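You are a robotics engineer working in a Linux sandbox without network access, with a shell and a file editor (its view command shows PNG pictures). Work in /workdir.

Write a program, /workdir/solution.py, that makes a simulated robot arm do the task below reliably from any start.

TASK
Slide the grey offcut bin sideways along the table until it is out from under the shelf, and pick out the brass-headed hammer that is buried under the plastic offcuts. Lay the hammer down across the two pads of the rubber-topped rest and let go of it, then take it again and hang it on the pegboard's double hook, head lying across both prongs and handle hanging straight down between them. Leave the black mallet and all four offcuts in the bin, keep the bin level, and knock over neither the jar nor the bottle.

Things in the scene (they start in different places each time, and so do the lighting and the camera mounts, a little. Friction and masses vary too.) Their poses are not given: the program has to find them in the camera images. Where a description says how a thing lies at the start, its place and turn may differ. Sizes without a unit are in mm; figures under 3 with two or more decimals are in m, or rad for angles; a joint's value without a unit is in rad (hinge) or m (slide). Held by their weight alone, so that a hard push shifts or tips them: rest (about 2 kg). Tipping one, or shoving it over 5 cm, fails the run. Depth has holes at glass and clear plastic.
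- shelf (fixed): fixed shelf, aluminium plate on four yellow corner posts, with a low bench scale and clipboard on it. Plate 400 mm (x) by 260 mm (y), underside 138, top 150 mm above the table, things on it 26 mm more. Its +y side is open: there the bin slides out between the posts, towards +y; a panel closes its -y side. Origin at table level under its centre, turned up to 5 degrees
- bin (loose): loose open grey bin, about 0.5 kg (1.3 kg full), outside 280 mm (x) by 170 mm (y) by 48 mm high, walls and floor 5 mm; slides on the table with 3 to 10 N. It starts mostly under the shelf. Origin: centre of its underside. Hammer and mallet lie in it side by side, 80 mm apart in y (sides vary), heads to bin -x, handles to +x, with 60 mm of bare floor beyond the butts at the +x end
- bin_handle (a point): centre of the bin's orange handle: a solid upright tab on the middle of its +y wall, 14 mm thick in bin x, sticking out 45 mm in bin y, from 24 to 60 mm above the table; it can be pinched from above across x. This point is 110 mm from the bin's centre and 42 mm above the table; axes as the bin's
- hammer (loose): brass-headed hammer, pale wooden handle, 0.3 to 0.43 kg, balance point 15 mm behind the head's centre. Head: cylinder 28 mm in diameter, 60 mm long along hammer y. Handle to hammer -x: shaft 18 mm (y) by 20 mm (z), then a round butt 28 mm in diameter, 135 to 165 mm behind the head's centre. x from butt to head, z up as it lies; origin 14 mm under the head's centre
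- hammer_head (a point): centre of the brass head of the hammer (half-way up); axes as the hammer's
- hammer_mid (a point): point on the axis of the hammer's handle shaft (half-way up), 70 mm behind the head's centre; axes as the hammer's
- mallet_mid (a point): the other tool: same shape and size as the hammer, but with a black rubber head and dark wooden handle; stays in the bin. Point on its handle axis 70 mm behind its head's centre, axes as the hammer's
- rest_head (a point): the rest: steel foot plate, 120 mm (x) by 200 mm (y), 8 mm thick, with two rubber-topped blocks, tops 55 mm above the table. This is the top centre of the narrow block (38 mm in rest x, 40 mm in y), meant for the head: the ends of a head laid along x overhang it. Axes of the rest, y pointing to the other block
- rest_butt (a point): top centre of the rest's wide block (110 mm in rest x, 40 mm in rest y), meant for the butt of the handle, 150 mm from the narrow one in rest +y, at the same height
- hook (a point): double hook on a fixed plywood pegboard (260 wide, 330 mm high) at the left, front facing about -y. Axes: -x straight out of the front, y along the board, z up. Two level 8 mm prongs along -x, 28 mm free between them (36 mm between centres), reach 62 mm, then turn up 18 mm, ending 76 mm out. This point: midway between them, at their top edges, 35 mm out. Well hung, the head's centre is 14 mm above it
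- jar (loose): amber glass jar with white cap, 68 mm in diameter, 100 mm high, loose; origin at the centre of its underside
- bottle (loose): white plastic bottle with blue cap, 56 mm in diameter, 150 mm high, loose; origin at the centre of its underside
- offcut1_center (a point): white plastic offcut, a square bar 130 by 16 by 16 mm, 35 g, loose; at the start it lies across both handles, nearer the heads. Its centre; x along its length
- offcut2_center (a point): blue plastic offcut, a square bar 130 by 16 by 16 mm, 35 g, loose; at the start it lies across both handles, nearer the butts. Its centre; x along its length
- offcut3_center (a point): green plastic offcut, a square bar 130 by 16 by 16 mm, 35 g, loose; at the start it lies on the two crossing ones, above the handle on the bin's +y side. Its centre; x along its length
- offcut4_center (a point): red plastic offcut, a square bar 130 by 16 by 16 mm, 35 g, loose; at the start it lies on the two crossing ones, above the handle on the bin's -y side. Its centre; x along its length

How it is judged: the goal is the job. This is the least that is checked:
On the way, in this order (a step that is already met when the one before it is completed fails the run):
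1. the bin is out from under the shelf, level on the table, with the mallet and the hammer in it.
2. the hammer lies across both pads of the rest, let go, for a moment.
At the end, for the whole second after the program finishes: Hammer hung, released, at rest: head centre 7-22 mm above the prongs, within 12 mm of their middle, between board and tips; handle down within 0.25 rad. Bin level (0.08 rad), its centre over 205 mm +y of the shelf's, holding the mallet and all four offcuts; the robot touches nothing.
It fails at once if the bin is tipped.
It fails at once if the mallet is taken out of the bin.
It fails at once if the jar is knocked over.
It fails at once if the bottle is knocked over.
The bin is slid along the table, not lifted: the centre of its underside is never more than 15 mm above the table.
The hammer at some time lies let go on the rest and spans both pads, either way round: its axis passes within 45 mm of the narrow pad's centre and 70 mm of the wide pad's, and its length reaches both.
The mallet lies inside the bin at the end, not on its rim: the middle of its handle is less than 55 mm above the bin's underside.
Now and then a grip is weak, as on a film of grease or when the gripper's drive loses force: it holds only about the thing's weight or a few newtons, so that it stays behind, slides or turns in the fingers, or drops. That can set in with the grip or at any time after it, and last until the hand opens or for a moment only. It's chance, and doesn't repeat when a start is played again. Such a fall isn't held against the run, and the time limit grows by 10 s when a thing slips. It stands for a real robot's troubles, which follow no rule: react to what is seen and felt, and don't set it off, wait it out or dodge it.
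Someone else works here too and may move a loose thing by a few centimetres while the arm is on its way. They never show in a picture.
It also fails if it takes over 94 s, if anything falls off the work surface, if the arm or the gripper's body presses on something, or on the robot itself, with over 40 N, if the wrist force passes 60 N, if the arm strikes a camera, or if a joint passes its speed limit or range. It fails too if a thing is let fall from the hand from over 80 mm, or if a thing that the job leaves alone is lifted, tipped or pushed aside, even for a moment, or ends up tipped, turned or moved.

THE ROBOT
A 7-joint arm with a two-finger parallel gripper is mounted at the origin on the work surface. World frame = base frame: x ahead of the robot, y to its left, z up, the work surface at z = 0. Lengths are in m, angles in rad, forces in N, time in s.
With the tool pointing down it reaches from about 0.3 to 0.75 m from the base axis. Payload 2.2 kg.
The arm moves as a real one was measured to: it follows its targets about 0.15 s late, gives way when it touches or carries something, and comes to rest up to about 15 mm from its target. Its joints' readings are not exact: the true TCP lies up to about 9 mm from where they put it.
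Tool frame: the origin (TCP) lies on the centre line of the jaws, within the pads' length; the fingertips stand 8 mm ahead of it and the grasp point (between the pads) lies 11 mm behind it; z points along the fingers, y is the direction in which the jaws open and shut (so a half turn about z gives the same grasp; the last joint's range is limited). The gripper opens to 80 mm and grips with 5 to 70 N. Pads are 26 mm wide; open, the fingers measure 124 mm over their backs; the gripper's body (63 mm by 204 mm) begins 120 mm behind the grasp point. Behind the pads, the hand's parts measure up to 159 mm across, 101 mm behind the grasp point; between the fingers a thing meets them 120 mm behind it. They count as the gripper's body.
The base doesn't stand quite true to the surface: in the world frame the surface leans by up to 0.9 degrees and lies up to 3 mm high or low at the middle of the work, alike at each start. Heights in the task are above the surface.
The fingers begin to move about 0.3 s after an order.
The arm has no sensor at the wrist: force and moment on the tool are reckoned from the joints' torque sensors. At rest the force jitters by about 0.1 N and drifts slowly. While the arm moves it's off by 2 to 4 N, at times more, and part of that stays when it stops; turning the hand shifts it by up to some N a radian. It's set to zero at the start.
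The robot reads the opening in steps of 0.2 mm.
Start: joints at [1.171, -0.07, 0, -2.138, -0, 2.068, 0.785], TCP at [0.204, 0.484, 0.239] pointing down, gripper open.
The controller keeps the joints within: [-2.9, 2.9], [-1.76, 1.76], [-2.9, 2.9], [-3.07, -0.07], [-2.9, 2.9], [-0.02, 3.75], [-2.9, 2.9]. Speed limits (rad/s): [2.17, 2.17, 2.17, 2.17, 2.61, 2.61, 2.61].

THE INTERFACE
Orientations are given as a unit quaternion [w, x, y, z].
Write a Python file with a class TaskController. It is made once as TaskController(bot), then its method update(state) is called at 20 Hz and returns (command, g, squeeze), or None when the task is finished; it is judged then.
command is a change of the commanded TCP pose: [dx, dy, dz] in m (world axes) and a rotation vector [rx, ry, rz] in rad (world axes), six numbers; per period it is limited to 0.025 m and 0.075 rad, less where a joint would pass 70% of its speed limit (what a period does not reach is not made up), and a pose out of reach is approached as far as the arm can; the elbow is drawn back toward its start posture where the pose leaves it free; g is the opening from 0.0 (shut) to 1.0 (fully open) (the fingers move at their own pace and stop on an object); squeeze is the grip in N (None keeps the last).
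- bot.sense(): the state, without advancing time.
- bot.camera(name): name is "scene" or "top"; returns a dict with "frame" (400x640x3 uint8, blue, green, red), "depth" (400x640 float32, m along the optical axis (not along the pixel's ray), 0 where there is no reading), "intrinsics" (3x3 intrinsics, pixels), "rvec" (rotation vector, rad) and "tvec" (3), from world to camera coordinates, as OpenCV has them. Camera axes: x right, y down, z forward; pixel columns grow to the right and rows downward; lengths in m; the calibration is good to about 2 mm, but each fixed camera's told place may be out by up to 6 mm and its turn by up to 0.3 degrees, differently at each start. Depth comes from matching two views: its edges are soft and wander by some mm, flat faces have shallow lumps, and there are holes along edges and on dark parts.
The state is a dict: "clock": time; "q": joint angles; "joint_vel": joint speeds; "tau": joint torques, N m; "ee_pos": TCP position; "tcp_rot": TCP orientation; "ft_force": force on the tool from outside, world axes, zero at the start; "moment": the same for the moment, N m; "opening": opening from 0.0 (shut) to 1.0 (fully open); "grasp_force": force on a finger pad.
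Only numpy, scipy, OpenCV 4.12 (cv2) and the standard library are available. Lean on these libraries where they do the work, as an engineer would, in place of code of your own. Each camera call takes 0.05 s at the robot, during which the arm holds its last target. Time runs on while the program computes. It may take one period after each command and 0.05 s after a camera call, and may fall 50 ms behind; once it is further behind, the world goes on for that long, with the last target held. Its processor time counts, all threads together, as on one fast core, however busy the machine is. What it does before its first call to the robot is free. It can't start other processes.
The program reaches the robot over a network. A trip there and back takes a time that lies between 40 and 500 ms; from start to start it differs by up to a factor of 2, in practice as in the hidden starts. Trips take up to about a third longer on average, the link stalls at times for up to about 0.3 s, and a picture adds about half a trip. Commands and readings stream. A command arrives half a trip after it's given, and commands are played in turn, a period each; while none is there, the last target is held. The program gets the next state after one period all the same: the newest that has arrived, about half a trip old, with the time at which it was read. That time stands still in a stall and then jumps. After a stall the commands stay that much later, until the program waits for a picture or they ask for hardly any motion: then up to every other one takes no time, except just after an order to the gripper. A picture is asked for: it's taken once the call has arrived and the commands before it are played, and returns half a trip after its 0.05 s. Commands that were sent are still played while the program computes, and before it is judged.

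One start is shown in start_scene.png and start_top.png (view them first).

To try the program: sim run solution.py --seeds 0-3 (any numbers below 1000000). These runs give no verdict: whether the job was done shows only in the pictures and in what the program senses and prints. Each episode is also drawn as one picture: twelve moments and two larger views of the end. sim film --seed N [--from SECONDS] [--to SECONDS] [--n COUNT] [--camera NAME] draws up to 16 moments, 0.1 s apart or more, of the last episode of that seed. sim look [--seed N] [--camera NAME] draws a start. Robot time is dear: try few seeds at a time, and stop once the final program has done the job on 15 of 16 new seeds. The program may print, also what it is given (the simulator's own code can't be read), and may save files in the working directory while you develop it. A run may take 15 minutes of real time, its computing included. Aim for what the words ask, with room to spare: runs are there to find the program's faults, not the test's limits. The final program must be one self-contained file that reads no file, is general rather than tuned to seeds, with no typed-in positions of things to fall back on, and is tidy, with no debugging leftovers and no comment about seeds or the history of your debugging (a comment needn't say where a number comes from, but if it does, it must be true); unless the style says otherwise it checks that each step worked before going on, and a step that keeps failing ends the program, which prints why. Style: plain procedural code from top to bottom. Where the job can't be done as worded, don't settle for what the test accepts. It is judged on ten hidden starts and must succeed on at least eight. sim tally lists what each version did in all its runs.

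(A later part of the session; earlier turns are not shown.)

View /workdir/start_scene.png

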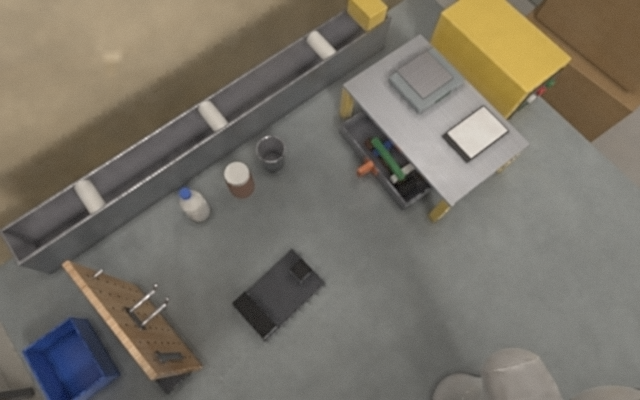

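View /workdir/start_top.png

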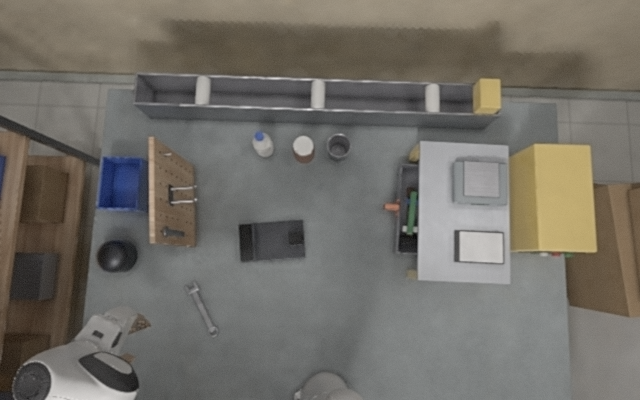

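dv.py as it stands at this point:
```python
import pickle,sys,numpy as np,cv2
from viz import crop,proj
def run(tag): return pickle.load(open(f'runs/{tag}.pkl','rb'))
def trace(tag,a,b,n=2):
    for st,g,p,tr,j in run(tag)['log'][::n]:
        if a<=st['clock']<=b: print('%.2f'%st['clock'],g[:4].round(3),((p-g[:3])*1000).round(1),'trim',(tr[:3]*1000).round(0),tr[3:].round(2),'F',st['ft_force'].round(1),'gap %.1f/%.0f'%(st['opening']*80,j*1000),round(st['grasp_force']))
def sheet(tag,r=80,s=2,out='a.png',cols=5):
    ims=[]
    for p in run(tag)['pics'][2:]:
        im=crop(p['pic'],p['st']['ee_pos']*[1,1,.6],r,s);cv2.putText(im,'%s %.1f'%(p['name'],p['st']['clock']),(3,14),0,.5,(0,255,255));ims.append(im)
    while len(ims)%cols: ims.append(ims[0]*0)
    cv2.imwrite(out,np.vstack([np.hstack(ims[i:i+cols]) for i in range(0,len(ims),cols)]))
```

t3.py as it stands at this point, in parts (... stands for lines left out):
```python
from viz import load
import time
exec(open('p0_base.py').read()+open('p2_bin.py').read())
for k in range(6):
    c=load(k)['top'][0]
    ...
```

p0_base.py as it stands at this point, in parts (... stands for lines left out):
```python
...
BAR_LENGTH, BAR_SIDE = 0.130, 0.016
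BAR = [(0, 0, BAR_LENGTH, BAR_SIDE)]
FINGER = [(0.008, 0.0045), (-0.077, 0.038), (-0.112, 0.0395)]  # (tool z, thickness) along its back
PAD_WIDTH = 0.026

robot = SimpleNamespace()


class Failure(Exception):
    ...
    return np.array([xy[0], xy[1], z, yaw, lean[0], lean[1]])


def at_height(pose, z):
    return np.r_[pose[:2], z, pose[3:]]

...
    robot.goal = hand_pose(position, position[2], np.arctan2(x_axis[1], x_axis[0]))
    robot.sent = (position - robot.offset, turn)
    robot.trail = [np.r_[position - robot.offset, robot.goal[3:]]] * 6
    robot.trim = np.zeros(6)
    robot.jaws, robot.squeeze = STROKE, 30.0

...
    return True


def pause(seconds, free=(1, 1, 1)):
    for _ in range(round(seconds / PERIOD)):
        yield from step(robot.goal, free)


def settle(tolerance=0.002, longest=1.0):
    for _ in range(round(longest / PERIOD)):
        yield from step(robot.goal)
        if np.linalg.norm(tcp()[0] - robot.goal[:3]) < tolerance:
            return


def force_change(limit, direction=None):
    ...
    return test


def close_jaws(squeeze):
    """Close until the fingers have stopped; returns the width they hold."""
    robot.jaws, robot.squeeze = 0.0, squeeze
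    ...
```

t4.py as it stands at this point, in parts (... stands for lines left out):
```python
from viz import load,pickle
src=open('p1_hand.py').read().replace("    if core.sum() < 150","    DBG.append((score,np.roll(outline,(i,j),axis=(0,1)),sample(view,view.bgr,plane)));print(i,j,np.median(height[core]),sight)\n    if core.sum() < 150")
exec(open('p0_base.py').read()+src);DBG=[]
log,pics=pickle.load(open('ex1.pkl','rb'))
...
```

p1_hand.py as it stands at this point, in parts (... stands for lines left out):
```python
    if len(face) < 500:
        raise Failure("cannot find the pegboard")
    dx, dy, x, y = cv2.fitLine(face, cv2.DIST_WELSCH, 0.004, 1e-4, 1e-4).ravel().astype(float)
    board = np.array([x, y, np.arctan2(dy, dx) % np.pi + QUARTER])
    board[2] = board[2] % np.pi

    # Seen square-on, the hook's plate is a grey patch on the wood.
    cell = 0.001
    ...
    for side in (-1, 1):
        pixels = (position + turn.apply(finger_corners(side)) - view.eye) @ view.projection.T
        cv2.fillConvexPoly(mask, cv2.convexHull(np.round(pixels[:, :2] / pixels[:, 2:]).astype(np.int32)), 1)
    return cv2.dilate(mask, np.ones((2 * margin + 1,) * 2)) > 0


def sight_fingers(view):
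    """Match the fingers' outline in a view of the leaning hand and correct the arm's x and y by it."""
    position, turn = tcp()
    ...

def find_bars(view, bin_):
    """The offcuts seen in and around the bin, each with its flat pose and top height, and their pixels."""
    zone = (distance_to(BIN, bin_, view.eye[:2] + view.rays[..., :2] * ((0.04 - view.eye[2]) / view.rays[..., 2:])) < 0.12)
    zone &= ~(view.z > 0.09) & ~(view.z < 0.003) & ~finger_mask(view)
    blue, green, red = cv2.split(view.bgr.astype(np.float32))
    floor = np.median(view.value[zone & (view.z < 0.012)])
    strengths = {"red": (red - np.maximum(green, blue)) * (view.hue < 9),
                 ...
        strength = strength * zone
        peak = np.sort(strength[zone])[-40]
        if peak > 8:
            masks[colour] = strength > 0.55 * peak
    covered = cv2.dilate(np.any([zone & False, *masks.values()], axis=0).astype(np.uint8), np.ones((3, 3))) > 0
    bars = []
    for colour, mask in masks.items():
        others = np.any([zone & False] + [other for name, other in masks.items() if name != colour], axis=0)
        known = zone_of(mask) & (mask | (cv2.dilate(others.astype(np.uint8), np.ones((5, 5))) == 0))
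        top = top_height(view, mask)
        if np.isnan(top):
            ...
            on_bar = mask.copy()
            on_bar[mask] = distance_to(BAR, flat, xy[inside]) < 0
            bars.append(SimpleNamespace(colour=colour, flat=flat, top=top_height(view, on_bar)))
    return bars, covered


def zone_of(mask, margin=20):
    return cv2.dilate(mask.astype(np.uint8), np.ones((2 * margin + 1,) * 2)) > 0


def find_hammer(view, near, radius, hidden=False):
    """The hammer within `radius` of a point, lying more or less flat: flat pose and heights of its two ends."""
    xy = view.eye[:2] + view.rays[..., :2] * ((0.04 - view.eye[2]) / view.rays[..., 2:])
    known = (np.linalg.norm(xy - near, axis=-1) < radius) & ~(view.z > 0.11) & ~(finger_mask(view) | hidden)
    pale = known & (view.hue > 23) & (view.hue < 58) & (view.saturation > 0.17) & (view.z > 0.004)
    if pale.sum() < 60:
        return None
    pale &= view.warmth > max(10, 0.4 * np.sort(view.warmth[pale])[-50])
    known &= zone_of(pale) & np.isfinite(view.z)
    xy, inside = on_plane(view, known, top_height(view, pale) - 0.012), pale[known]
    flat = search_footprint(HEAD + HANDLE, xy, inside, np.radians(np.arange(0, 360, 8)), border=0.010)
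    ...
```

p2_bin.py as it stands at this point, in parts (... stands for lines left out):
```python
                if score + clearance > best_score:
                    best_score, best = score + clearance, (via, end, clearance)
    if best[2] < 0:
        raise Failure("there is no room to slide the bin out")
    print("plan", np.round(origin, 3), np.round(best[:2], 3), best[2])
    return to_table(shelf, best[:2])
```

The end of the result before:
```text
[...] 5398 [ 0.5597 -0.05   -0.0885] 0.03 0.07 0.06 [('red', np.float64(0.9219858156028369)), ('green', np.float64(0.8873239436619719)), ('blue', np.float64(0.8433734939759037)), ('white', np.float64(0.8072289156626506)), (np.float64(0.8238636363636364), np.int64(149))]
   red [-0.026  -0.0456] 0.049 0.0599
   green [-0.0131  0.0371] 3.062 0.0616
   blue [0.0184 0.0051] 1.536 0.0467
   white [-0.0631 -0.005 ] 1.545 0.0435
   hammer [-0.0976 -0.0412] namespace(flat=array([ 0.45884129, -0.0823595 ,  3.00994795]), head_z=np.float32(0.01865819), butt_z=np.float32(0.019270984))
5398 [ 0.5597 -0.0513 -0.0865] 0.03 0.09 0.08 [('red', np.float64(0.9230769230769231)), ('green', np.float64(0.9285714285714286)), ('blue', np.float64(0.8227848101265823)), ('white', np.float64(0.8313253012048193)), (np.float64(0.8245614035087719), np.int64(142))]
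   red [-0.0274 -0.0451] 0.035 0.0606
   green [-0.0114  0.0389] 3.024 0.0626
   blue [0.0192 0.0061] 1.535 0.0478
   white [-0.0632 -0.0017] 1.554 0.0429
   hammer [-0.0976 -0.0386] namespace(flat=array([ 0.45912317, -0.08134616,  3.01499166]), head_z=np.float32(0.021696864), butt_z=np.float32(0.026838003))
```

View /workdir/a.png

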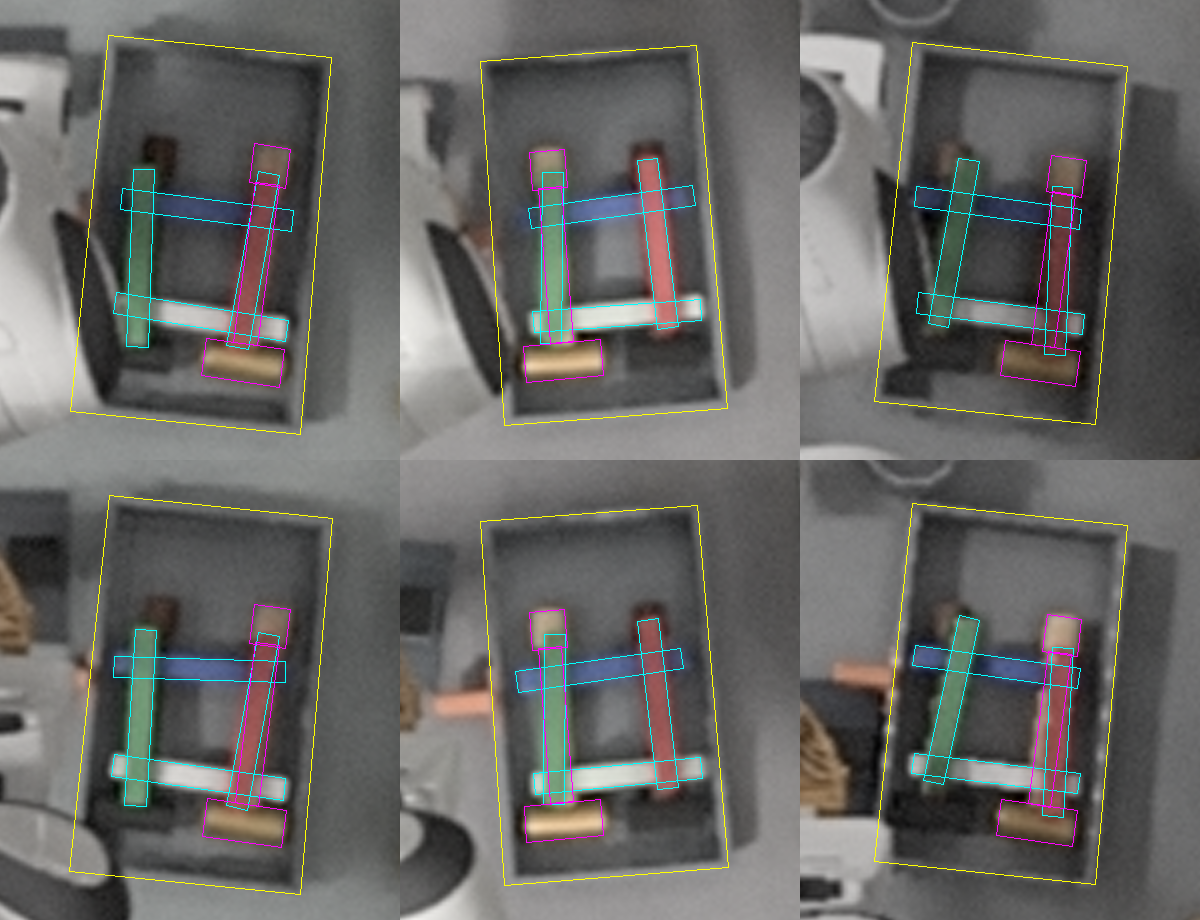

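```bash
cd /workdir; python3 - <<'E'
import re
s=open('p0_base.py').read()
s=s.replace("robot = SimpleNamespace()\n","""# The arm's links (modified DH: a, d, alpha), and how far friction holds each joint back (rad).
LINKS = [(0, 0.333, 0), (0, 0, -QUARTER), (0, 0.316, QUARTER), (0.0825, 0, QUARTER),
         (-0.0825, 0.384, -QUARTER), (0, 0, QUARTER), (0.088, 0, QUARTER)]
FRICTION = np.array([0, 0, 0, 0.003, 0.017, 0.017, 0.018])

robot = SimpleNamespace()  # the arm, gripper and cameras
site = SimpleNamespace()  # where things were last seen
""")
s=s.replace("""def at_height(""","""def lean_toward(yaw, angle):
    \"\"\"The lean that points the fingers `angle` off the vertical, toward a heading.\"\"\"
    return angle * heading(yaw - QUARTER)


def at_height(""")
s=s.replace("robot.trim = np.zeros(6)","robot.trim, robot.drag = np.zeros(6), np.zeros(7)")
a=s.index("def step(");b=s.index("def path(")
s=s[:a]+'''def jacobian():
    frame, columns = np.eye(4), []
    for (a, d, alpha), angle in zip(LINKS, robot.state["q"]):
        (c, s), (ca, sa) = heading(angle), heading(alpha)
        frame = frame @ [[c, -s, 0, a], [s * ca, c * ca, -sa, -d * sa], [s * sa, c * sa, ca, d * ca], [0, 0, 0, 1]]
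        columns.append((frame[:3, 2], robot.state["ee_pos"] - frame[:3, 3]))
    axes, levers = np.array(columns).transpose(1, 0, 2)
    return np.hstack([np.cross(axes, levers), axes]).T


def friction_lead(old, new):
    """How far to lead the hand's target, given the way each joint is being asked to turn."""
    twist = np.r_[new[:3] - old[:3], (orientation(new) * orientation(old).inv()).as_rotvec()]
    to_twist = jacobian()
    drift = robot.state["joint_vel"] * PERIOD
    turns = drift + np.linalg.pinv(to_twist) @ (twist - to_twist @ drift)
    robot.drag = np.clip(robot.drag + turns / 0.004, -1, 1)
    return to_twist @ (FRICTION * robot.drag)


def step(pose, free=(1, 1, 1)):
    """Command one period. An integral trim takes out sag and left-over friction on the `free` axes."""
    robot.goal = pose
    robot.trail = robot.trail[1:] + [shifted(pose, -robot.offset)]
    due, motion = np.mean(robot.trail[:3], axis=0), robot.trail[3] - robot.trail[0]
    position, turn = tcp()
    miss = due[:3] - (position - robot.offset)
    miss -= motion[:3] * (miss @ motion[:3]) / (motion[:3] @ motion[:3] + 0.002 ** 2)
    miss /= 1 + (np.linalg.norm(motion[:3]) / 0.03) ** 2
    twist = (orientation(due) * turn.inv()).as_rotvec() / (1 + (np.linalg.norm(motion[3:]) / 0.03) ** 2)
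    robot.trim[:3] = np.clip(robot.trim[:3] + 0.10 * miss * free, -0.025, 0.025)
    robot.trim[3:] = np.clip(robot.trim[3:] + 0.05 * twist * min(free), -0.15, 0.15)

    lead = robot.trim + friction_lead(*robot.trail[-2:])
    shift = robot.trail[-1][:3] + lead[:3] - robot.sent[0]
    spin = (Rotation.from_rotvec(lead[3:]) * orientation(pose) * robot.sent[1].inv()).as_rotvec()
    shift /= max(1, np.linalg.norm(shift) / 0.0245)
    spin /= max(1, np.linalg.norm(spin) / 0.074)
    robot.sent = (robot.sent[0] + shift, Rotation.from_rotvec(spin) * robot.sent[1])
    yield np.r_[robot.level.apply(shift), robot.level.apply(spin)], robot.jaws / STROKE, robot.squeeze


def stay():
    """Make the hand's present position its goal."""
    robot.goal = np.r_[tcp()[0], robot.goal[3:]]
    robot.trail = [shifted(robot.goal, -robot.offset)] * 6


'''+s[b:]
s=s.replace("/ 1.35)","/ 1.3)")
a=s.index("def move(");b=s.index("def pause(")
s=s[:a]+'''def move(*waypoints, speed=0.35, until=None, free=(1, 1, 1), linger=0):
    """Follow a path, then `linger` some periods for the lagging arm. False if `until` cut it short."""
    poses = path(waypoints, speed)
    for pose in [*poses, *[poses[-1]] * linger]:
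        yield from step(pose, free)
        if until and until():
            stay()
            return False
    return True


'''+s[b:]
s=s.replace('''    for _ in range(round(longest / PERIOD)):
        yield from step(robot.goal)
        if np.linalg.norm(tcp()[0] - robot.goal[:3]) < tolerance:
            return
''','''    """Wait until the hand stands still at its goal."""
    for _ in range(round(longest / PERIOD)):
        before = tcp()[0]
        yield from step(robot.goal)
        now = tcp()[0]
        if np.linalg.norm(now - robot.goal[:3]) < tolerance and np.linalg.norm(now - before) < 0.0007:
            return
''')
s=s.replace("def close_jaws(","""def hand_empty():
    return gap() < 0.007


def close_jaws(""")
open('p0_base.py','w').write(s)
s=open('p1_hand.py').read()
s=re.sub(r"\n *DBG\.append\(.*","",s)
s=s.replace("""    board = np.array([x, y, np.arctan2(dy, dx) % np.pi + QUARTER])
    board[2] = board[2] % np.pi
""","""    board = np.array([x, y, (np.arctan2(dy, dx) + QUARTER) % np.pi])
""")
s=s.replace("strength > 0.55 * peak","strength > 0.5 * peak").replace("known = zone_of(mask) & (mask | (cv2.dilate(others.astype(np.uint8), np.ones((5, 5))) == 0))","known = grown(mask, 20) & (mask | ~grown(others, 3))")
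s=s.replace("covered = cv2.dilate(np.any([zone & False, *masks.values()], axis=0).astype(np.uint8), np.ones((3, 3))) > 0","covered = np.any([zone & False, *masks.values()], axis=0)")
s=s.replace("others = np.any([zone & False] + [other for name, other in masks.items() if name != colour], axis=0)\n        ","").replace("~grown(others, 3)","~grown(covered & ~mask, 3)").replace("return bars, covered","return bars, grown(covered, 1)")
s=s.replace("def zone_of(mask, margin=20):","def grown(mask, margin):").replace("zone_of(pale)","grown(pale, 20)").replace("return cv2.dilate(mask, np.ones((2 * margin + 1,) * 2)) > 0","return grown(mask, margin)")
s=s.replace("""    zone = (distance_to(BIN, bin_, view.eye[:2] + view.rays[..., :2] * ((0.04 - view.eye[2]) / view.rays[..., 2:])) < 0.12)
    zone &= ~(view.z > 0.09) & ~(view.z < 0.003) & ~finger_mask(view)
""","""    zone = ~(view.z > 0.09) & ~(view.z < 0.003) & ~finger_mask(view)
    zone[zone] = distance_to(BIN, bin_, on_plane(view, zone, 0.04)) < 0.10
""")
s=s.replace("""    xy = view.eye[:2] + view.rays[..., :2] * ((0.04 - view.eye[2]) / view.rays[..., 2:])
    known = (np.linalg.norm(xy - near, axis=-1) < radius) & ~(view.z > 0.11) & ~(finger_mask(view) | hidden)
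""","""    known = (view.z > -0.02) & (view.z < 0.11) & ~(finger_mask(view) | hidden)
    xy = view.points[known, :2]
    known[known] = ((np.hypot(*(xy - near).T) < radius) & (distance_to(SHELF, site.shelf, xy) > 0.015)
                    & (distance_to(BOARD, site.hook, xy) > 0.012))
""").replace("known &= grown(pale, 20) & np.isfinite(view.z)","known &= grown(pale, 20)")
open('p1_hand.py','w').write(s)
s=open('p0_base.py').read()
s=s.replace("HEAD = [","BOARD = [(0.010, 0, 0.020, 0.280)]\nHOOK_OUT, HOOK_TIP = 0.037, 0.018\nHEAD = [",1)
open('p0_base.py','w').write(s)
E
cat > p2_bin.py <<'E'


def handle_swing(view, head):
    """How far the handle of the hammer held at `head` points toward the board from straight down."""
    points = view.points[(view.z > 0.075) & (view.z < head[2] + 0.05)] - head
    ahead, aside = to_local(np.array([0, 0, site.hook[2]]), points).T
    radius, angle = np.hypot(ahead, points[:, 2]), np.arctan2(ahead, -points[:, 2])
    angle = angle[(abs(aside) < 0.016) & (radius > 0.07) & (radius < 0.17) & (angle > -1.0)]
    return np.median(angle) - 0.08 if (angle > 0.3).sum() > 30 else 0.0


def head_on_hook(view):
    """Is there a brass head where a well hung one would be?"""
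    brass = (view.hue > 23) & (view.hue < 58) & (view.saturation > 0.17) & ~finger_mask(view)
    points = view.points[brass & (abs(view.z - site.hook_z - 1.6 * HEAD_RADIUS) < 0.018)]
    inward, aside = to_local(site.hook, points).T
    return ((inward < -0.012) & (inward > -0.072) & (abs(aside) < 0.04)).sum() > 60


# ----------------------------------------------------------------- planning

def obstacles(view, bin_):
    """Things standing in front of the shelf, other than the bin, as points in the shelf's frame."""
    tall = grown((view.z > 0.16) | finger_mask(view), 6)
    xy = view.points[(view.z > 0.018) & ~tall, :2]
    local = to_local(site.shelf, xy[distance_to(BIN_AND_HAND, bin_, xy) > 0.018])
    local = local[(abs(local[:, 0]) < 0.3) & (local[:, 1] > 0.148) & (local[:, 1] < 0.52)]
    return np.unique(np.round(local / 0.005), axis=0) * 0.005


def plan_slide(things, start):
    """Two positions for the bin's centre that bring it out with most room to the things around it."""
    foot = np.moveaxis(np.mgrid[-0.06:0.061:0.01, -0.025:0.176:0.02], 0, -1).reshape(-1, 2)
    posts = [(x, y) for x in (-0.172, 0.172) for y in (0.10, 0.13)]
    low = np.vstack([to_local(site.shelf, to_table(site.rest, foot)), posts])
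    xs, ys = np.arange(-0.07, 0.0701, 0.005), np.arange(0, 0.3001, 0.01)
    grid = np.stack(np.meshgrid(xs, ys, indexing="ij"), axis=-1)[:, :, None]
    room = np.minimum(distance_to(BIN, np.zeros(3), low - grid).min(axis=-1) + 0.005,
                      distance_to(BIN_AND_HAND, np.zeros(3), things - grid).min(axis=-1, initial=1))

    def room_along(a, b):
        cells = np.round((np.linspace(a, b, 16)[2:] - [xs[0], ys[0]]) / [0.005, 0.01]).astype(int)
        return room[tuple(np.clip(cells, 0, np.array(room.shape) - 1).T)].min()

    origin = to_local(site.shelf, start)
    best_score, best = -np.inf, None
    for via in ((x, max(y, origin[1])) for x in xs[8:21] for y in (0.15, 0.19, 0.23)):
        first = min(room_along(origin, via), 0.025)
        for end in ((x, y) for x in xs[::2] for y in ys[24:]):
            score = 0.15 * min(end[1], 0.28) - 0.04 * (abs(via[0] - origin[0]) + abs(end[0] - via[0]))
            if score + first > best_score:
                clearance = min(first, room_along(via, end))
                if score + clearance > best_score:
                    best_score, best = score + clearance, (via, end, clearance)
    if best[2] < 0:
        raise Failure("there is no room to slide the bin out")
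    return to_table(site.shelf, best[:2])


def bin_is_out():
    corners = to_table(site.bin, [(-0.140, -0.085), (0.140, -0.085)])
    return to_local(site.shelf, corners)[:, 1].min() > 0.137


def bar_line(bar):
    return to_table(bar.flat, np.c_[np.linspace(-0.5, 0.5, 27) * BAR_LENGTH, np.zeros(27)])


def bars_to_move(bars, hammer):
    """The offcuts that are not inside the bin or are in the hammer's way, and any on top of those; highest first."""
    chosen = []
    for bar in sorted(bars, key=lambda b: b.top):
        line = bar_line(bar)
        astray = distance_to(BIN, site.bin, line).max() > (0 if bar.top < BIN_RIM else -0.004)
        in_way = hammer is not None and (
            distance_to(HAMMER_COVER, hammer.flat, line).min() < BAR_SIDE / 2 and bar.top > hammer.butt_z + 0.012
            or distance_to(NECK_ROOM, hammer.flat, line).min() < BAR_SIDE / 2)
        on_top = any(distance_to(BAR, other.flat, line).min() < 0.002 and bar.top > other.top + 0.007 for other in chosen)
        if astray or in_way or on_top:
            chosen.insert(0, bar)
    return chosen


def nearest_yaw(yaw, to):
    """The equivalent grasp (half a turn apart) closest to a yaw."""
    return to + wrap(yaw - to, np.pi)


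def clear_of_fixtures(xy):
    """A lean that keeps the gripper's body off the shelf and the wrist off the pegboard in a low grasp."""
    if distance_to(SHELF, site.shelf, xy) < 0.125:
        return lean_toward(site.shelf[2] - QUARTER, 0.10)
    to_board = distance_to(BOARD, site.hook, xy)
    return lean_toward(site.hook[2], np.clip((0.20 - to_board) * 3, 0, 0.45))


# -------------------------------------------------------------------- steps

def note(text):
    print(f"{robot.state['clock']:5.1f} s  {text}")


def survey():
    """Level and register the cameras, and find the fixtures while the arm is out of the way."""
    pictures = {name: robot.bot.camera(name) for name in ("top", "scene")}
    planes = {name: table_plane(picture) for name, picture in pictures.items()}
    robot.mounts = {name: (Rotation.from_rotvec(-lean).as_matrix(), -height * UP)
                    for name, (lean, height) in planes.items()}
    leans, heights = zip(*planes.values())
    start_arm(Rotation.from_rotvec(np.mean(leans, axis=0)), np.mean(heights))
    top = make_view(pictures["top"], robot.mounts["top"])
    site.shelf = find_shelf(top)
    rest = find_rest(top)
    site.rest = find_rest(make_view(pictures["scene"], robot.mounts["scene"]), rest)
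    robot.mounts["scene"][1][:2] = rest[:2] - site.rest[:2]
    site.rest[:2] = rest[:2]
    site.hook, site.hook_z = find_hook(make_view(pictures["scene"], robot.mounts["scene"]))
    site.bin = bin_from_tab(top, to_table(site.shelf, [0, 0.19]), site.shelf[2])
    site.things = obstacles(top, site.bin)


def bin_from_tab(view, near, yaw):
    return np.r_[find_tab(view, near, yaw) - TAB_OUT * heading(yaw + QUARTER), yaw]


def travel(pose, height, speed=0.35, until=None):
    """Rise to a height, cross over, and arrive above a pose."""
    start = [at_height(robot.goal, height)] if robot.goal[2] < height else []
    return (yield from move(*start, at_height(pose, height), speed=speed, until=until))


def pull_bin():
    """One try at drawing the bin out by its tab. Ends with the jaws opening beside the tab."""
    inward = site.shelf[2] - QUARTER
    robot.jaws = 0.060
    hover = hand_pose(to_table(site.bin, [0, TAB_OUT + 0.045]), 0.12, inward + np.pi, lean_toward(inward, 0.65))
    if robot.goal[1] > site.hook[1] - 0.15:
        corner = hand_pose([site.hook[0] - 0.22, site.hook[1] - 0.22], robot.goal[2], robot.goal[3])
        yield from move(corner, hover, speed=0.45)
    else:
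        yield from travel(hover, 0.12)
    yield from settle(0.008)
    view = look("top")
    if not sight_fingers(view):
        note("fingers not made out")
    site.bin = bin_from_tab(view, to_table(site.bin, [0, TAB_OUT]), site.bin[2])
    route = plan_slide(np.vstack([site.things, obstacles(view, site.bin)]), site.bin[:2])

    # Straddling the tab, touch the table: that gives the arm's true height.
    grasp = hand_pose(to_table(site.bin, [0, TAB_OUT + 0.003]), TAB_HEIGHT, site.bin[2] + QUARTER, lean_toward(inward, 0.15))
    yield from move(at_height(grasp, 0.10))
    yield from move(at_height(grasp, 0.035), speed=0.15, until=force_change(12, UP))
    missed = yield from move(at_height(grasp, -0.025), speed=0.06, until=force_change(7, UP), free=(1, 1, 0))
    error = tcp()[0][2] - TIP_REACH - PAD_WIDTH / 2 * np.sin(0.15)
    if missed or abs(error) > 0.02:
        note("the fingers did not get down beside the tab")
        return
    robot.offset = robot.offset - error * UP
    stay()
    yield from move(grasp, speed=0.2)
    if abs((yield from close_jaws(60)) - 0.012) > 0.005:
        note("missed the tab")
        robot.jaws = 0.060
        return

    reach = robot.goal[:2] - site.bin[:2]
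    poses = [hand_pose(xy + reach, TAB_HEIGHT, inward + np.pi, grasp[4:]) for xy in route]
    jammed = force_change(28)
    if not (yield from move(*poses, speed=0.15, free=(1, 1, 0), linger=6, until=lambda: hand_empty() or jammed())):
        note("the tab slipped from the fingers" if hand_empty() else "the bin met something")
    site.bin = np.r_[tcp()[0][:2] - reach, site.shelf[2]]
    robot.jaws = 0.040


def view_of_bin():
    """Stand beside the bin, leaning away, and look down into it."""
    beside = to_table(site.bin, [-0.02, 0.17])
    yield from travel(hand_pose(beside, 0.14, site.bin[2], lean_toward(site.bin[2] - QUARTER, 0.15)), 0.14)
    yield from pause(0.15)
    return look("top")


def read_bin(view):
    """Update the bin's pose. Returns its offcuts and the hammer (None if not seen), or None if it is not out."""
    try:
        site.bin = find_bin(view, site.bin)
    except Failure:
        site.bin = bin_from_tab(view, to_table(site.bin, [0, TAB_OUT - 0.02]), site.bin[2])
        return None
    if not bin_is_out():
        return None
    bars, covered = find_bars(view, site.bin)
    return bars, find_hammer(view, site.bin[:2], 0.19, covered)


def slide_bin_out():
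    """Returns what is seen in the bin once it is out."""
    for _ in range(TRIES):
        yield from pull_bin()
        yield from step(robot.goal, free=(0, 0, 0))
        contents = read_bin(look("top"))
        yield from open_jaws(robot.jaws)
        if contents is None or len(contents[0]) < 4 or contents[1] is None:
            contents = read_bin((yield from view_of_bin()))
        if contents is not None:
            note("the bin is out")
            return contents
    raise Failure("the bin does not come out from under the shelf")


def stow_bars(chosen, bars):
    """Move the chosen offcuts to the bare floor beyond the butts, stopping at the first that goes wrong."""
    piles = {x: BIN_FLOOR for x in STOW_SLOTS}
    for bar in bars:
        for x in piles:
            if bar not in chosen and distance_to([(x, 0, 0.016, 0.130)], site.bin, bar_line(bar)).min() < 0:
                piles[x] = max(piles[x], bar.top)
    across = site.bin[2] + QUARTER
    for bar in chosen:
        height = max(bar.top, *piles.values(), BIN_RIM) + 0.032
        grasp = hand_pose(bar.flat, bar.top - 0.003, nearest_yaw(bar.flat[2], across - 0.8))
        robot.jaws = 0.040
        yield from travel(grasp, height)
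        if not (yield from move(grasp, speed=0.12, until=force_change(10, UP), linger=1)):
            return note(f"the fingers met something above the {bar.colour} offcut")
        if abs((yield from close_jaws(25)) - 0.015) > 0.005:
            yield from open_jaws(gap() + 0.012)
            return note(f"missed the {bar.colour} offcut")

        slot = min(piles, key=piles.get)
        place = hand_pose(to_table(site.bin, [slot, 0]), max(piles[slot] + 0.017, 0.038), across)
        if not (yield from travel(place, height, speed=0.25, until=hand_empty)):
            return note(f"lost the {bar.colour} offcut")
        yield from move(place, speed=0.12, until=force_change(8, UP), linger=1)
        if hand_empty():
            return note(f"lost the {bar.colour} offcut")
        yield from open_jaws(0.025)
        piles[slot] += BAR_SIDE
        note(f"{bar.colour} offcut moved")


def uncover_hammer(contents):
    """Clear the offcuts away until a look shows the hammer free; returns it."""
    for _ in range(TRIES + 2):
        bars, hammer = contents or (yield from slide_bin_out())
        if hammer is None:
            chosen = sorted((bar for bar in bars if to_local(site.bin, bar.flat)[0] < 0.075), key=lambda b: -b.top)
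        else:
            chosen = bars_to_move(bars, hammer)
            if not chosen:
                return hammer
        yield from stow_bars(chosen, bars)
        contents = read_bin((yield from view_of_bin()))
    raise Failure("cannot get the hammer clear of the offcuts")


def pick_by_neck(hammer):
    """Take the hammer just behind its head and lift it. Returns the hand's yaw less the hammer's, or None."""
    pitch = np.arcsin(np.clip((hammer.head_z - hammer.butt_z) / 0.150, -0.5, 0.5))
    height = hammer.head_z - NECK * np.sin(pitch)
    if abs(pitch) < 0.08:
        levels = HEAD_RADIUS + np.array([BIN_FLOOR if distance_to(BIN, site.bin, hammer.flat) < 0 else 0, REST_TOP])
        level = levels[np.argmin(abs(levels - height))]
        pitch, height = 0.0, level if abs(level - height) < 0.007 else height
    neck = to_table(hammer.flat, [-NECK * np.cos(pitch), 0])
    grasp = hand_pose(neck, height - 0.001, nearest_yaw(hammer.flat[2], QUARTER - 0.8),
                      clear_of_fixtures(neck) + lean_toward(hammer.flat[2], pitch))
    turn = np.round(wrap(grasp[3] - hammer.flat[2]) / np.pi) * np.pi
    robot.jaws = 0.036
    yield from travel(grasp, max(height + 0.055, 0.085))
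    yield from move(at_height(grasp, height + 0.035), speed=0.15)
    yield from settle(0.005, 0.6)
    yield from move(grasp, speed=0.07, until=force_change(10, UP), linger=4)
    if tcp()[0][2] > height + 0.007:
        return note("the fingers met something above the hammer")
    if abs((yield from close_jaws(70)) - 0.016) > 0.006:
        yield from open_jaws(min(gap() + 0.012, STROKE))
        return note("missed the hammer's neck")
    away = np.r_[0.012 * heading(hammer.flat[2]), 0.012]
    if not (yield from move(shifted(grasp, away), shifted(at_height(grasp, CARRY), away), speed=0.15, until=hand_empty)):
        return note("the hammer slipped from the fingers")
    return turn


def lay_on_rest(turn):
    """Lay the hammer held by its neck across the rest's pads, and let go. False if it is lost on the way."""
    yaw = nearest_yaw(site.rest[2] - QUARTER + turn, 0)
    yaw = wrap(site.rest[2] - QUARTER + turn)
    hover = hand_pose(to_table(site.rest, [0, 0.005]), CARRY + 0.015, yaw, lean_toward(site.rest[2] + QUARTER, 0.6))
    if not (yield from move(hover, speed=0.25, until=hand_empty)):
        note("the hammer slipped from the fingers")
        return False
    yield from settle(0.008)
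    view = look("scene")
    sight_fingers(view)
    recheck_rest(view)

    place = hand_pose(to_table(site.rest, [0, NECK]), REST_TOP + HEAD_RADIUS, wrap(site.rest[2] - QUARTER + turn))
    yield from move(at_height(place, CARRY - 0.01), at_height(place, place[2] + 0.025), speed=0.15, until=hand_empty)
    yield from settle(0.004, 0.5)
    yield from move(at_height(place, place[2] - 0.018), speed=0.05, until=force_change(6, UP), free=(1, 1, 0), linger=3)
    if hand_empty():
        note("the hammer slipped from the fingers")
        return False
    if tcp()[0][2] > place[2] + 0.007:
        note("the hammer has turned in the fingers; pressing it level")
        robot.squeeze = 8.0
        yield from pause(0.3, free=(0, 0, 0))
        yield from move(place, speed=0.05, until=force_change(12, UP), free=(1, 1, 0), linger=4)
    yield from open_jaws(STROKE)
    return True


def recheck_rest(view):
    """Follow the rest if it has been moved; a partly hidden rest does not overrule small differences."""
    try:
        rest = find_rest(view, site.rest)
    except Failure:
        return note("the rest is hidden")
    if np.linalg.norm(to_table(rest, [0, 0.075]) - to_table(site.rest, [0, 0.075])) > 0.005:
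        note("the rest has been moved")
        site.rest = rest


def check_on_rest():
    """Lean back from the rest and look. Returns the hammer as seen, or None."""
    toward = site.rest[2] + QUARTER
    hover = hand_pose(to_table(site.rest, [0, -0.045]), 0.125, nearest_yaw(toward, robot.goal[3]), lean_toward(toward, SLANT))
    robot.jaws = STROKE
    yield from move(at_height(robot.goal, 0.115), hover, speed=0.25)
    yield from settle(0.008)
    view = look("scene")
    sight_fingers(view)
    recheck_rest(view)
    return find_hammer(view, to_table(site.rest, [0, 0.075]), 0.19)


def spans_pads(hammer):
    head, butt = to_local(site.rest, to_table(hammer.flat, [(0, 0), (-0.150, 0)]))
    level = max(abs(z - REST_TOP - HEAD_RADIUS) for z in (hammer.head_z, hammer.butt_z)) < 0.013
    return level and abs(head[0]) < 0.016 and abs(head[1]) < 0.019 and abs(butt[0]) < 0.05 and butt[1] > 0.125


def pick_by_head(hammer):
    """Take the head by its ends, the hand slanting toward the butt, and lift it clear."""
    toward = hammer.flat[2] + np.pi
    centred = abs(to_local(site.rest, hammer.flat)[0]) < 0.007
    site.bite = 0.005 if centred else -0.003
    head = hand_pose(hammer.flat, REST_TOP + HEAD_RADIUS, nearest_yaw(toward, robot.goal[3]), lean_toward(toward, SLANT))
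    forward = orientation(head).apply(UP)
    yield from move(shifted(head, -0.035 * forward), speed=0.15)
    yield from settle(0.004, 0.6)
    if not (yield from move(shifted(head, site.bite * forward), speed=0.07, until=force_change(9), linger=4)):
        note("the fingers met something on the way to the head")
        return False
    if abs((yield from close_jaws(70)) - 0.058) > 0.005:
        note("missed the hammer's head")
        yield from open_jaws(STROKE)
        return False
    return True


def head_lost():
    return gap() < 0.045


def at_hook(out, up, yaw, slant, aside=0.0):
    """The hand pose that holds the head's centre `out` from the board and `up` above its hung height."""
    head = hand_pose(to_table(site.hook, [-out, aside]), site.hook_z + HEAD_RADIUS + up, yaw, lean_toward(site.hook[2], slant))
    return shifted(head, site.bite * orientation(head).apply(UP))


def hang_hammer():
    """Stand the hammer upright by half a turn of the slanted hand and hang it. False if it is lost."""
    yaw = nearest_yaw(site.hook[2], robot.goal[3])
    flipped, slant, over = yaw - np.sign(yaw) * np.pi, SLANT, HOOK_TIP + 0.025
    raised = np.r_[robot.goal[:2] - 0.04 * heading(site.hook[2]), 0.21, robot.goal[3:]]
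    halfway = at_hook(0.24, over, (yaw + flipped) / 2, slant)
    halfway[:2] = (halfway[:2] + raised[:2]) / 2
    if not (yield from move(shifted(robot.goal, 0.04 * UP), raised, halfway, at_hook(0.19, over, flipped, slant),
                            speed=0.22, until=head_lost, linger=4)):
        return False
    swing = handle_swing(look("scene"), tcp()[0])
    if swing > SLANT:
        note("the hammer has turned in the fingers; turning back")
        flipped, swing = yaw, 2 * SLANT - swing
        if not (yield from move(at_hook(0.19, over, flipped, slant), until=head_lost)):
            return False

    aside = 0.0
    for _ in range(TRIES):
        yield from move(at_hook(0.115 + 0.16 * np.sin(max(swing, 0)), over, flipped, slant), speed=0.15, until=head_lost)
        yield from settle(0.004)
        if not sight_fingers(look("scene")):
            note("fingers not made out")
        upright = np.clip(slant - swing, 0.2, 1.1)
        yield from move(at_hook(0.105, over, flipped, upright, aside), speed=0.1, until=head_lost)
        yield from settle(0.0015, 0.8)
        before = robot.state["ft_force"].copy()
        entered = yield from move(at_hook(HOOK_OUT, over, flipped, upright, aside), speed=0.06,
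                                  until=force_change(7, -np.r_[heading(site.hook[2]), 0]), linger=3)
        if head_lost():
            return False
        if entered or to_local(site.hook, tcp()[0])[0] > -0.048:
            break
        note("the hammer met the hook's tips")
        push = to_local(np.array([0, 0, site.hook[2]]), robot.state["ft_force"] - before)[1]
        aside, over = aside + 0.005 * np.sign(push), over + 0.008
    else:
        raise Failure("cannot get the handle between the prongs")

    lowered = at_height(robot.goal, at_hook(HOOK_OUT, -0.030, flipped, upright)[2])
    if (yield from move(lowered, speed=0.05, until=force_change(7, UP), free=(1, 1, 0), linger=4)):
        if head_lost():
            return False
        raise Failure("the prongs do not carry the hammer's head")
    yield from pause(0.2, free=(0, 0, 0))
    yield from open_jaws(STROKE)
    yield from pause(0.1, free=(0, 0, 0))
    yield from move(shifted(robot.goal, -0.09 * orientation(robot.goal).apply(UP)), speed=0.1, linger=4)
    return True


def search_hammer():
    """Stand aside and look for a hammer that is not where it should be."""
    robot.jaws = 0.036
    yield from travel(hand_pose(PARK, 0.25, np.clip(robot.goal[3], 0, QUARTER)), 0.25, speed=0.45)
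    yield from pause(0.2)
    views = [look("top"), look("scene")]
    recheck_rest(views[1])
    if head_on_hook(views[1]):
        return None
    for view in views:
        hammer = find_hammer(view, site.rest[:2], 0.45, find_bars(view, site.bin)[1])
        if hammer is not None:
            if distance_to(BIN, site.bin, hammer.flat) < 0:
                hammer = yield from uncover_hammer(read_bin(views[0]))
            return hammer
    raise Failure("cannot find the hammer")


def rest_and_hang(hammer):
    """One try at the hammer's whole way from where it lies to the hook."""
    turn = yield from pick_by_neck(hammer)
    if turn is None or not (yield from lay_on_rest(turn)):
        return False
    for _ in range(TRIES):
        hammer = yield from check_on_rest()
        if hammer is None or not spans_pads(hammer):
            note("the hammer does not lie across the pads")
            return False
        note("the hammer lies on the rest")
        if (yield from pick_by_head(hammer)):
            break
    else:
        return False
    if not (yield from hang_hammer()):
        note("the hammer slipped from the fingers")
        return False
    return head_on_hook(look("scene"))


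def job():
    survey()
    contents = yield from slide_bin_out()
    hammer = yield from uncover_hammer(contents)
    for _ in range(TRIES):
        if (yield from rest_and_hang(hammer)):
            break
        hammer = yield from search_hammer()
        if hammer is None:
            break
    else:
        raise Failure("cannot get the hammer onto the hook")
    note("the hammer hangs on the hook")
    yield from pause(2.0)
E
python3 - <<'E'
s=open('/workdir/p0_base.py').read()
s=s.replace("PAD_WIDTH = 0.026\n","""PAD_WIDTH, TIP_REACH = 0.026, 0.008

BIN_AND_HAND = BIN + [(0, TAB_OUT, 0.060, 0.050)]
HAMMER_COVER = HEAD + [(-0.083, 0, 0.138, 0.022)]  # an offcut over this would be lifted with the hammer
NECK = 0.034  # behind the head's centre, where the hammer is first taken
NECK_ROOM = [(-NECK, 0, PAD_WIDTH, 0.046)]
STOW_SLOTS = (0.114, 0.094)  # bin x at which offcuts are laid across the bare floor
CARRY = 0.115
SLANT = np.pi / 4
PARK = (0.22, 0.28)  # where the hand hides nothing from the cameras
TRIES = 4
""")
open('/workdir/p0_base.py','w').write(s)
E
cat > mk.sh <<'E'
cat p0_base.py p1_hand.py p2_bin.py p9_ctl.py > solution.py; cat solution.py dbg_tail.py > dbg.py
E
cat >> dbg_tail.py <<'E'
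def _wrapfn(name,fmt):
    f=globals()[name]
    def g(*a,**k):
        r=f(*a,**k);print('      [%s]'%name,fmt(r));return r
    globals()[name]=g
np.set_printoptions(precision=4,suppress=True,linewidth=150)
_wrapfn('sight_fingers',lambda r:(r,robot.offset))
_wrapfn('find_hammer',lambda r:r and (r.flat,round(float(r.head_z),4),round(float(r.butt_z),4)))
_wrapfn('find_rest',lambda r:r)
_wrapfn('find_bin',lambda r:(r,to_local(site.shelf,r)))
_wrapfn('handle_swing',lambda r:r)
_wrapfn('find_hook',lambda r:r)
_wrapfn('find_bars',lambda r:' '.join('%s(%.0f %.0f %.2f z%.0f)'%(b.colour,*(to_local(site.bin,b.flat)*1000),wrap(b.flat[2]-site.bin[2]-.8,np.pi)+.8,b.top*1000) for b in r[0]))
E
sh mk.sh; sim run dbg.py --seeds 0-1
```

```text
seed 0: ran (60.11 s, 0.53 s of it while the program computed)
  peaks (forces smoothed over 0.04 s; joint_speed as a share of its limit): {'wrist_N': 16.15, 'joint_speed': 0.73}
  printed:
          [find_rest] [0.54   0.0804 0.0019]
          [find_rest] [ 0.5323  0.0761 -0.0046]
          [find_hook] (array([0.5998, 0.4291, 1.5904]), np.float64(0.2165))
          [sight_fingers] (True, array([-0.0009,  0.0049,  0.0057]))
          [find_bin] (array([ 0.4425, -0.0465, -0.0682]), array([-0.0715,  0.3013]))
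          [find_bars] red(-16 -38 -0.09 z55) green(-24 45 0.03 z58) blue(18 -0 1.60 z40) white(-63 -6 1.52 z42)
          [find_hammer] (array([ 0.3465, -0.0816,  3.0289]), 0.018, 0.0212)
      9.5 s  the bin is out
     15.1 s  green offcut moved
     21.0 s  red offcut moved
     25.4 s  white offcut moved
     29.3 s  blue offcut moved
          [find_bin] (array([ 0.4447, -0.0472, -0.0684]), array([-0.0693,  0.3008]))
          [find_bars] blue(90 2 1.58 z34) white(119 5 1.59 z32)
          [find_hammer] (array([ 0.3501, -0.0831,  3.0235]), 0.0172, 0.0152)
          [sight_fingers] (True, array([-0.0039,  0.0121,  0.0051]))
          [find_rest] [ 0.54    0.0803 -0.0027]
          [sight_fingers] (True, array([0.0002, 0.0112, 0.0051]))
          [find_rest] [ 0.5411  0.0802 -0.0059]
          [find_hammer] (array([0.5416, 0.0752, 4.7197]), 0.0651, 0.0667)
     42.9 s  the hammer lies on the rest
          [handle_swing] 0.0
          [sight_fingers] (True, array([-0.    ,  0.0068,  0.0051]))
     56.7 s  the hammer hangs on the hook
    tag 8702 end 58.7417
seed 1: ran (58.48 s, 0.56 s of it while the program computed)
  peaks (forces smoothed over 0.04 s; joint_speed as a share of its limit): {'wrist_N': 17.82, 'joint_speed': 0.73}
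  printed:
          [find_rest] [ 0.5496  0.1756 -0.0938]
          [find_rest] [ 0.5541  0.1644 -0.1154]
          [find_hook] (array([0.4773, 0.449 , 1.6101]), np.float64(0.2155))
          [sight_fingers] (True, array([-0.0098,  0.0123,  0.0155]))
          [find_bin] (array([0.517 , 0.0112, 0.075 ]), array([-0.0389,  0.2834]))
          [find_bars] red(-14 -41 0.03 z55) green(-19 41 -0.09 z57) blue(18 -2 1.64 z40) white(-65 -6 1.58 z42)
          [find_hammer] (array([0.4165, 0.0426, 3.2094]), 0.0165, 0.0223)
      9.0 s  the bin is out
     14.7 s  green offcut moved
     20.3 s  red offcut moved
     24.7 s  white offcut moved
     28.5 s  blue offcut moved
          [find_bin] (array([0.5217, 0.0108, 0.0675]), array([-0.0343,  0.2827]))
          [find_bars] blue(89 2 1.60 z32) white(117 5 1.60 z34)
          [find_hammer] (array([0.4229, 0.041 , 3.2268]), 0.0162, 0.018)
          [sight_fingers] (True, array([-0.0105,  0.0194,  0.0064]))
          [find_rest] [ 0.5499  0.1773 -0.1118]
          [sight_fingers] (True, array([-0.0068,  0.0203,  0.0064]))
          [find_rest] [ 0.5484  0.1763 -0.1246]
          [find_hammer] (array([0.545 , 0.1692, 4.607 ]), 0.0664, 0.0656)
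     41.6 s  the hammer lies on the rest
          [handle_swing] 0.0
          [sight_fingers] (True, array([-0.0071,  0.0179,  0.0064]))
     55.1 s  the hammer hangs on the hook
    tag 1355 end 57.1333
seed 0 drawn, picture: /workdir/pics/film_12_0.png
seed 1 drawn, picture: /workdir/pics/film_12_1.png
2 run
```

View /workdir/pics/film_12_0.png

```bash
cd /workdir; python3 -c "
from dv import *
sheet('8702',r=70,s=2.8,cols=4);trace('8702',3,21,3);trace('8702',31,58,3)"
```

View /workdir/a.png

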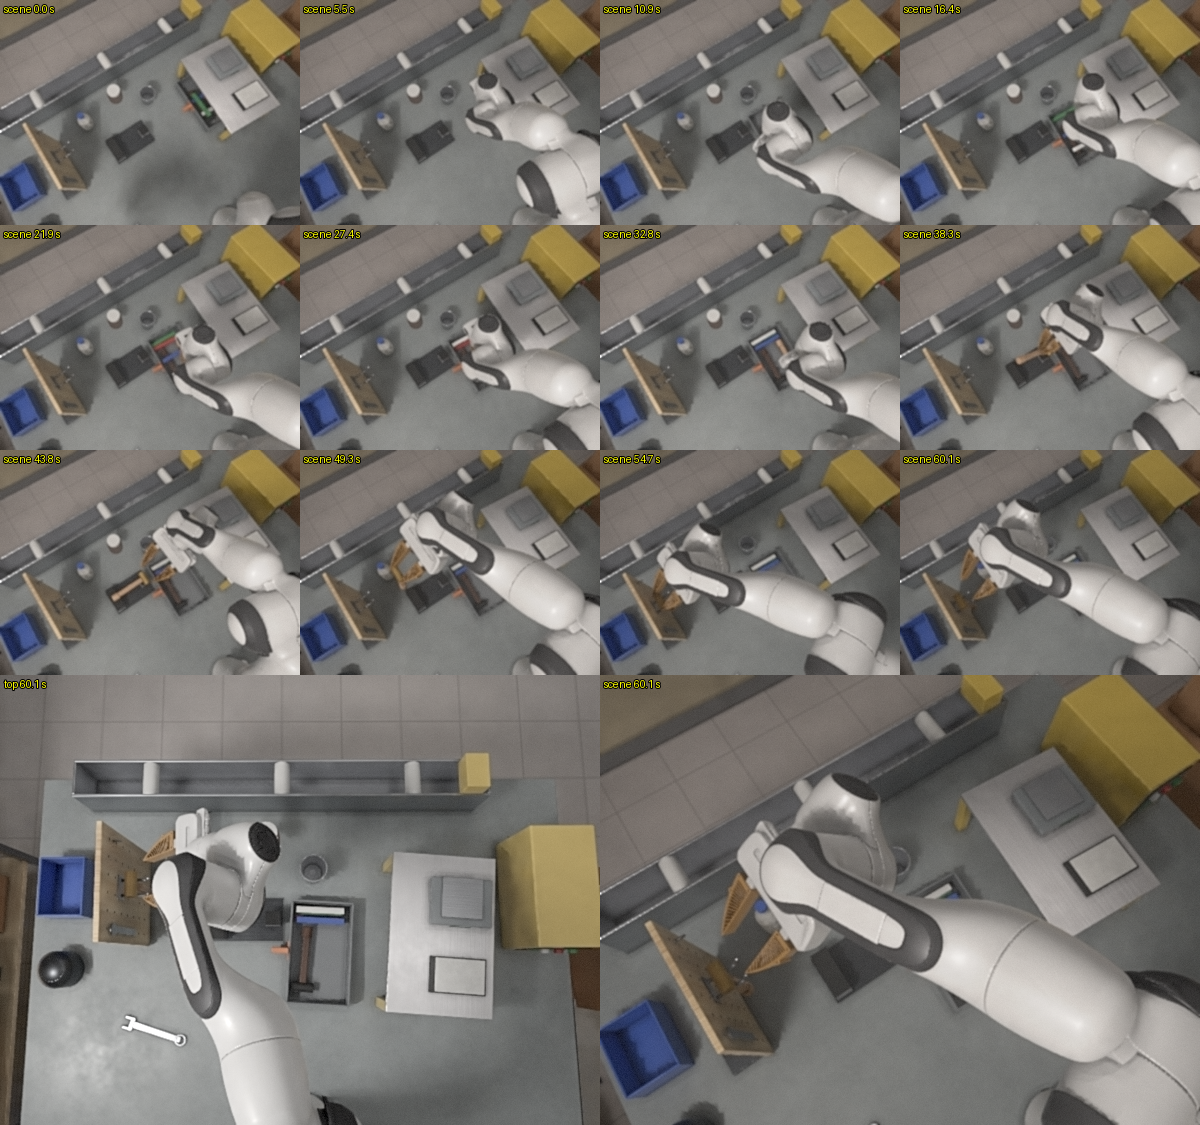

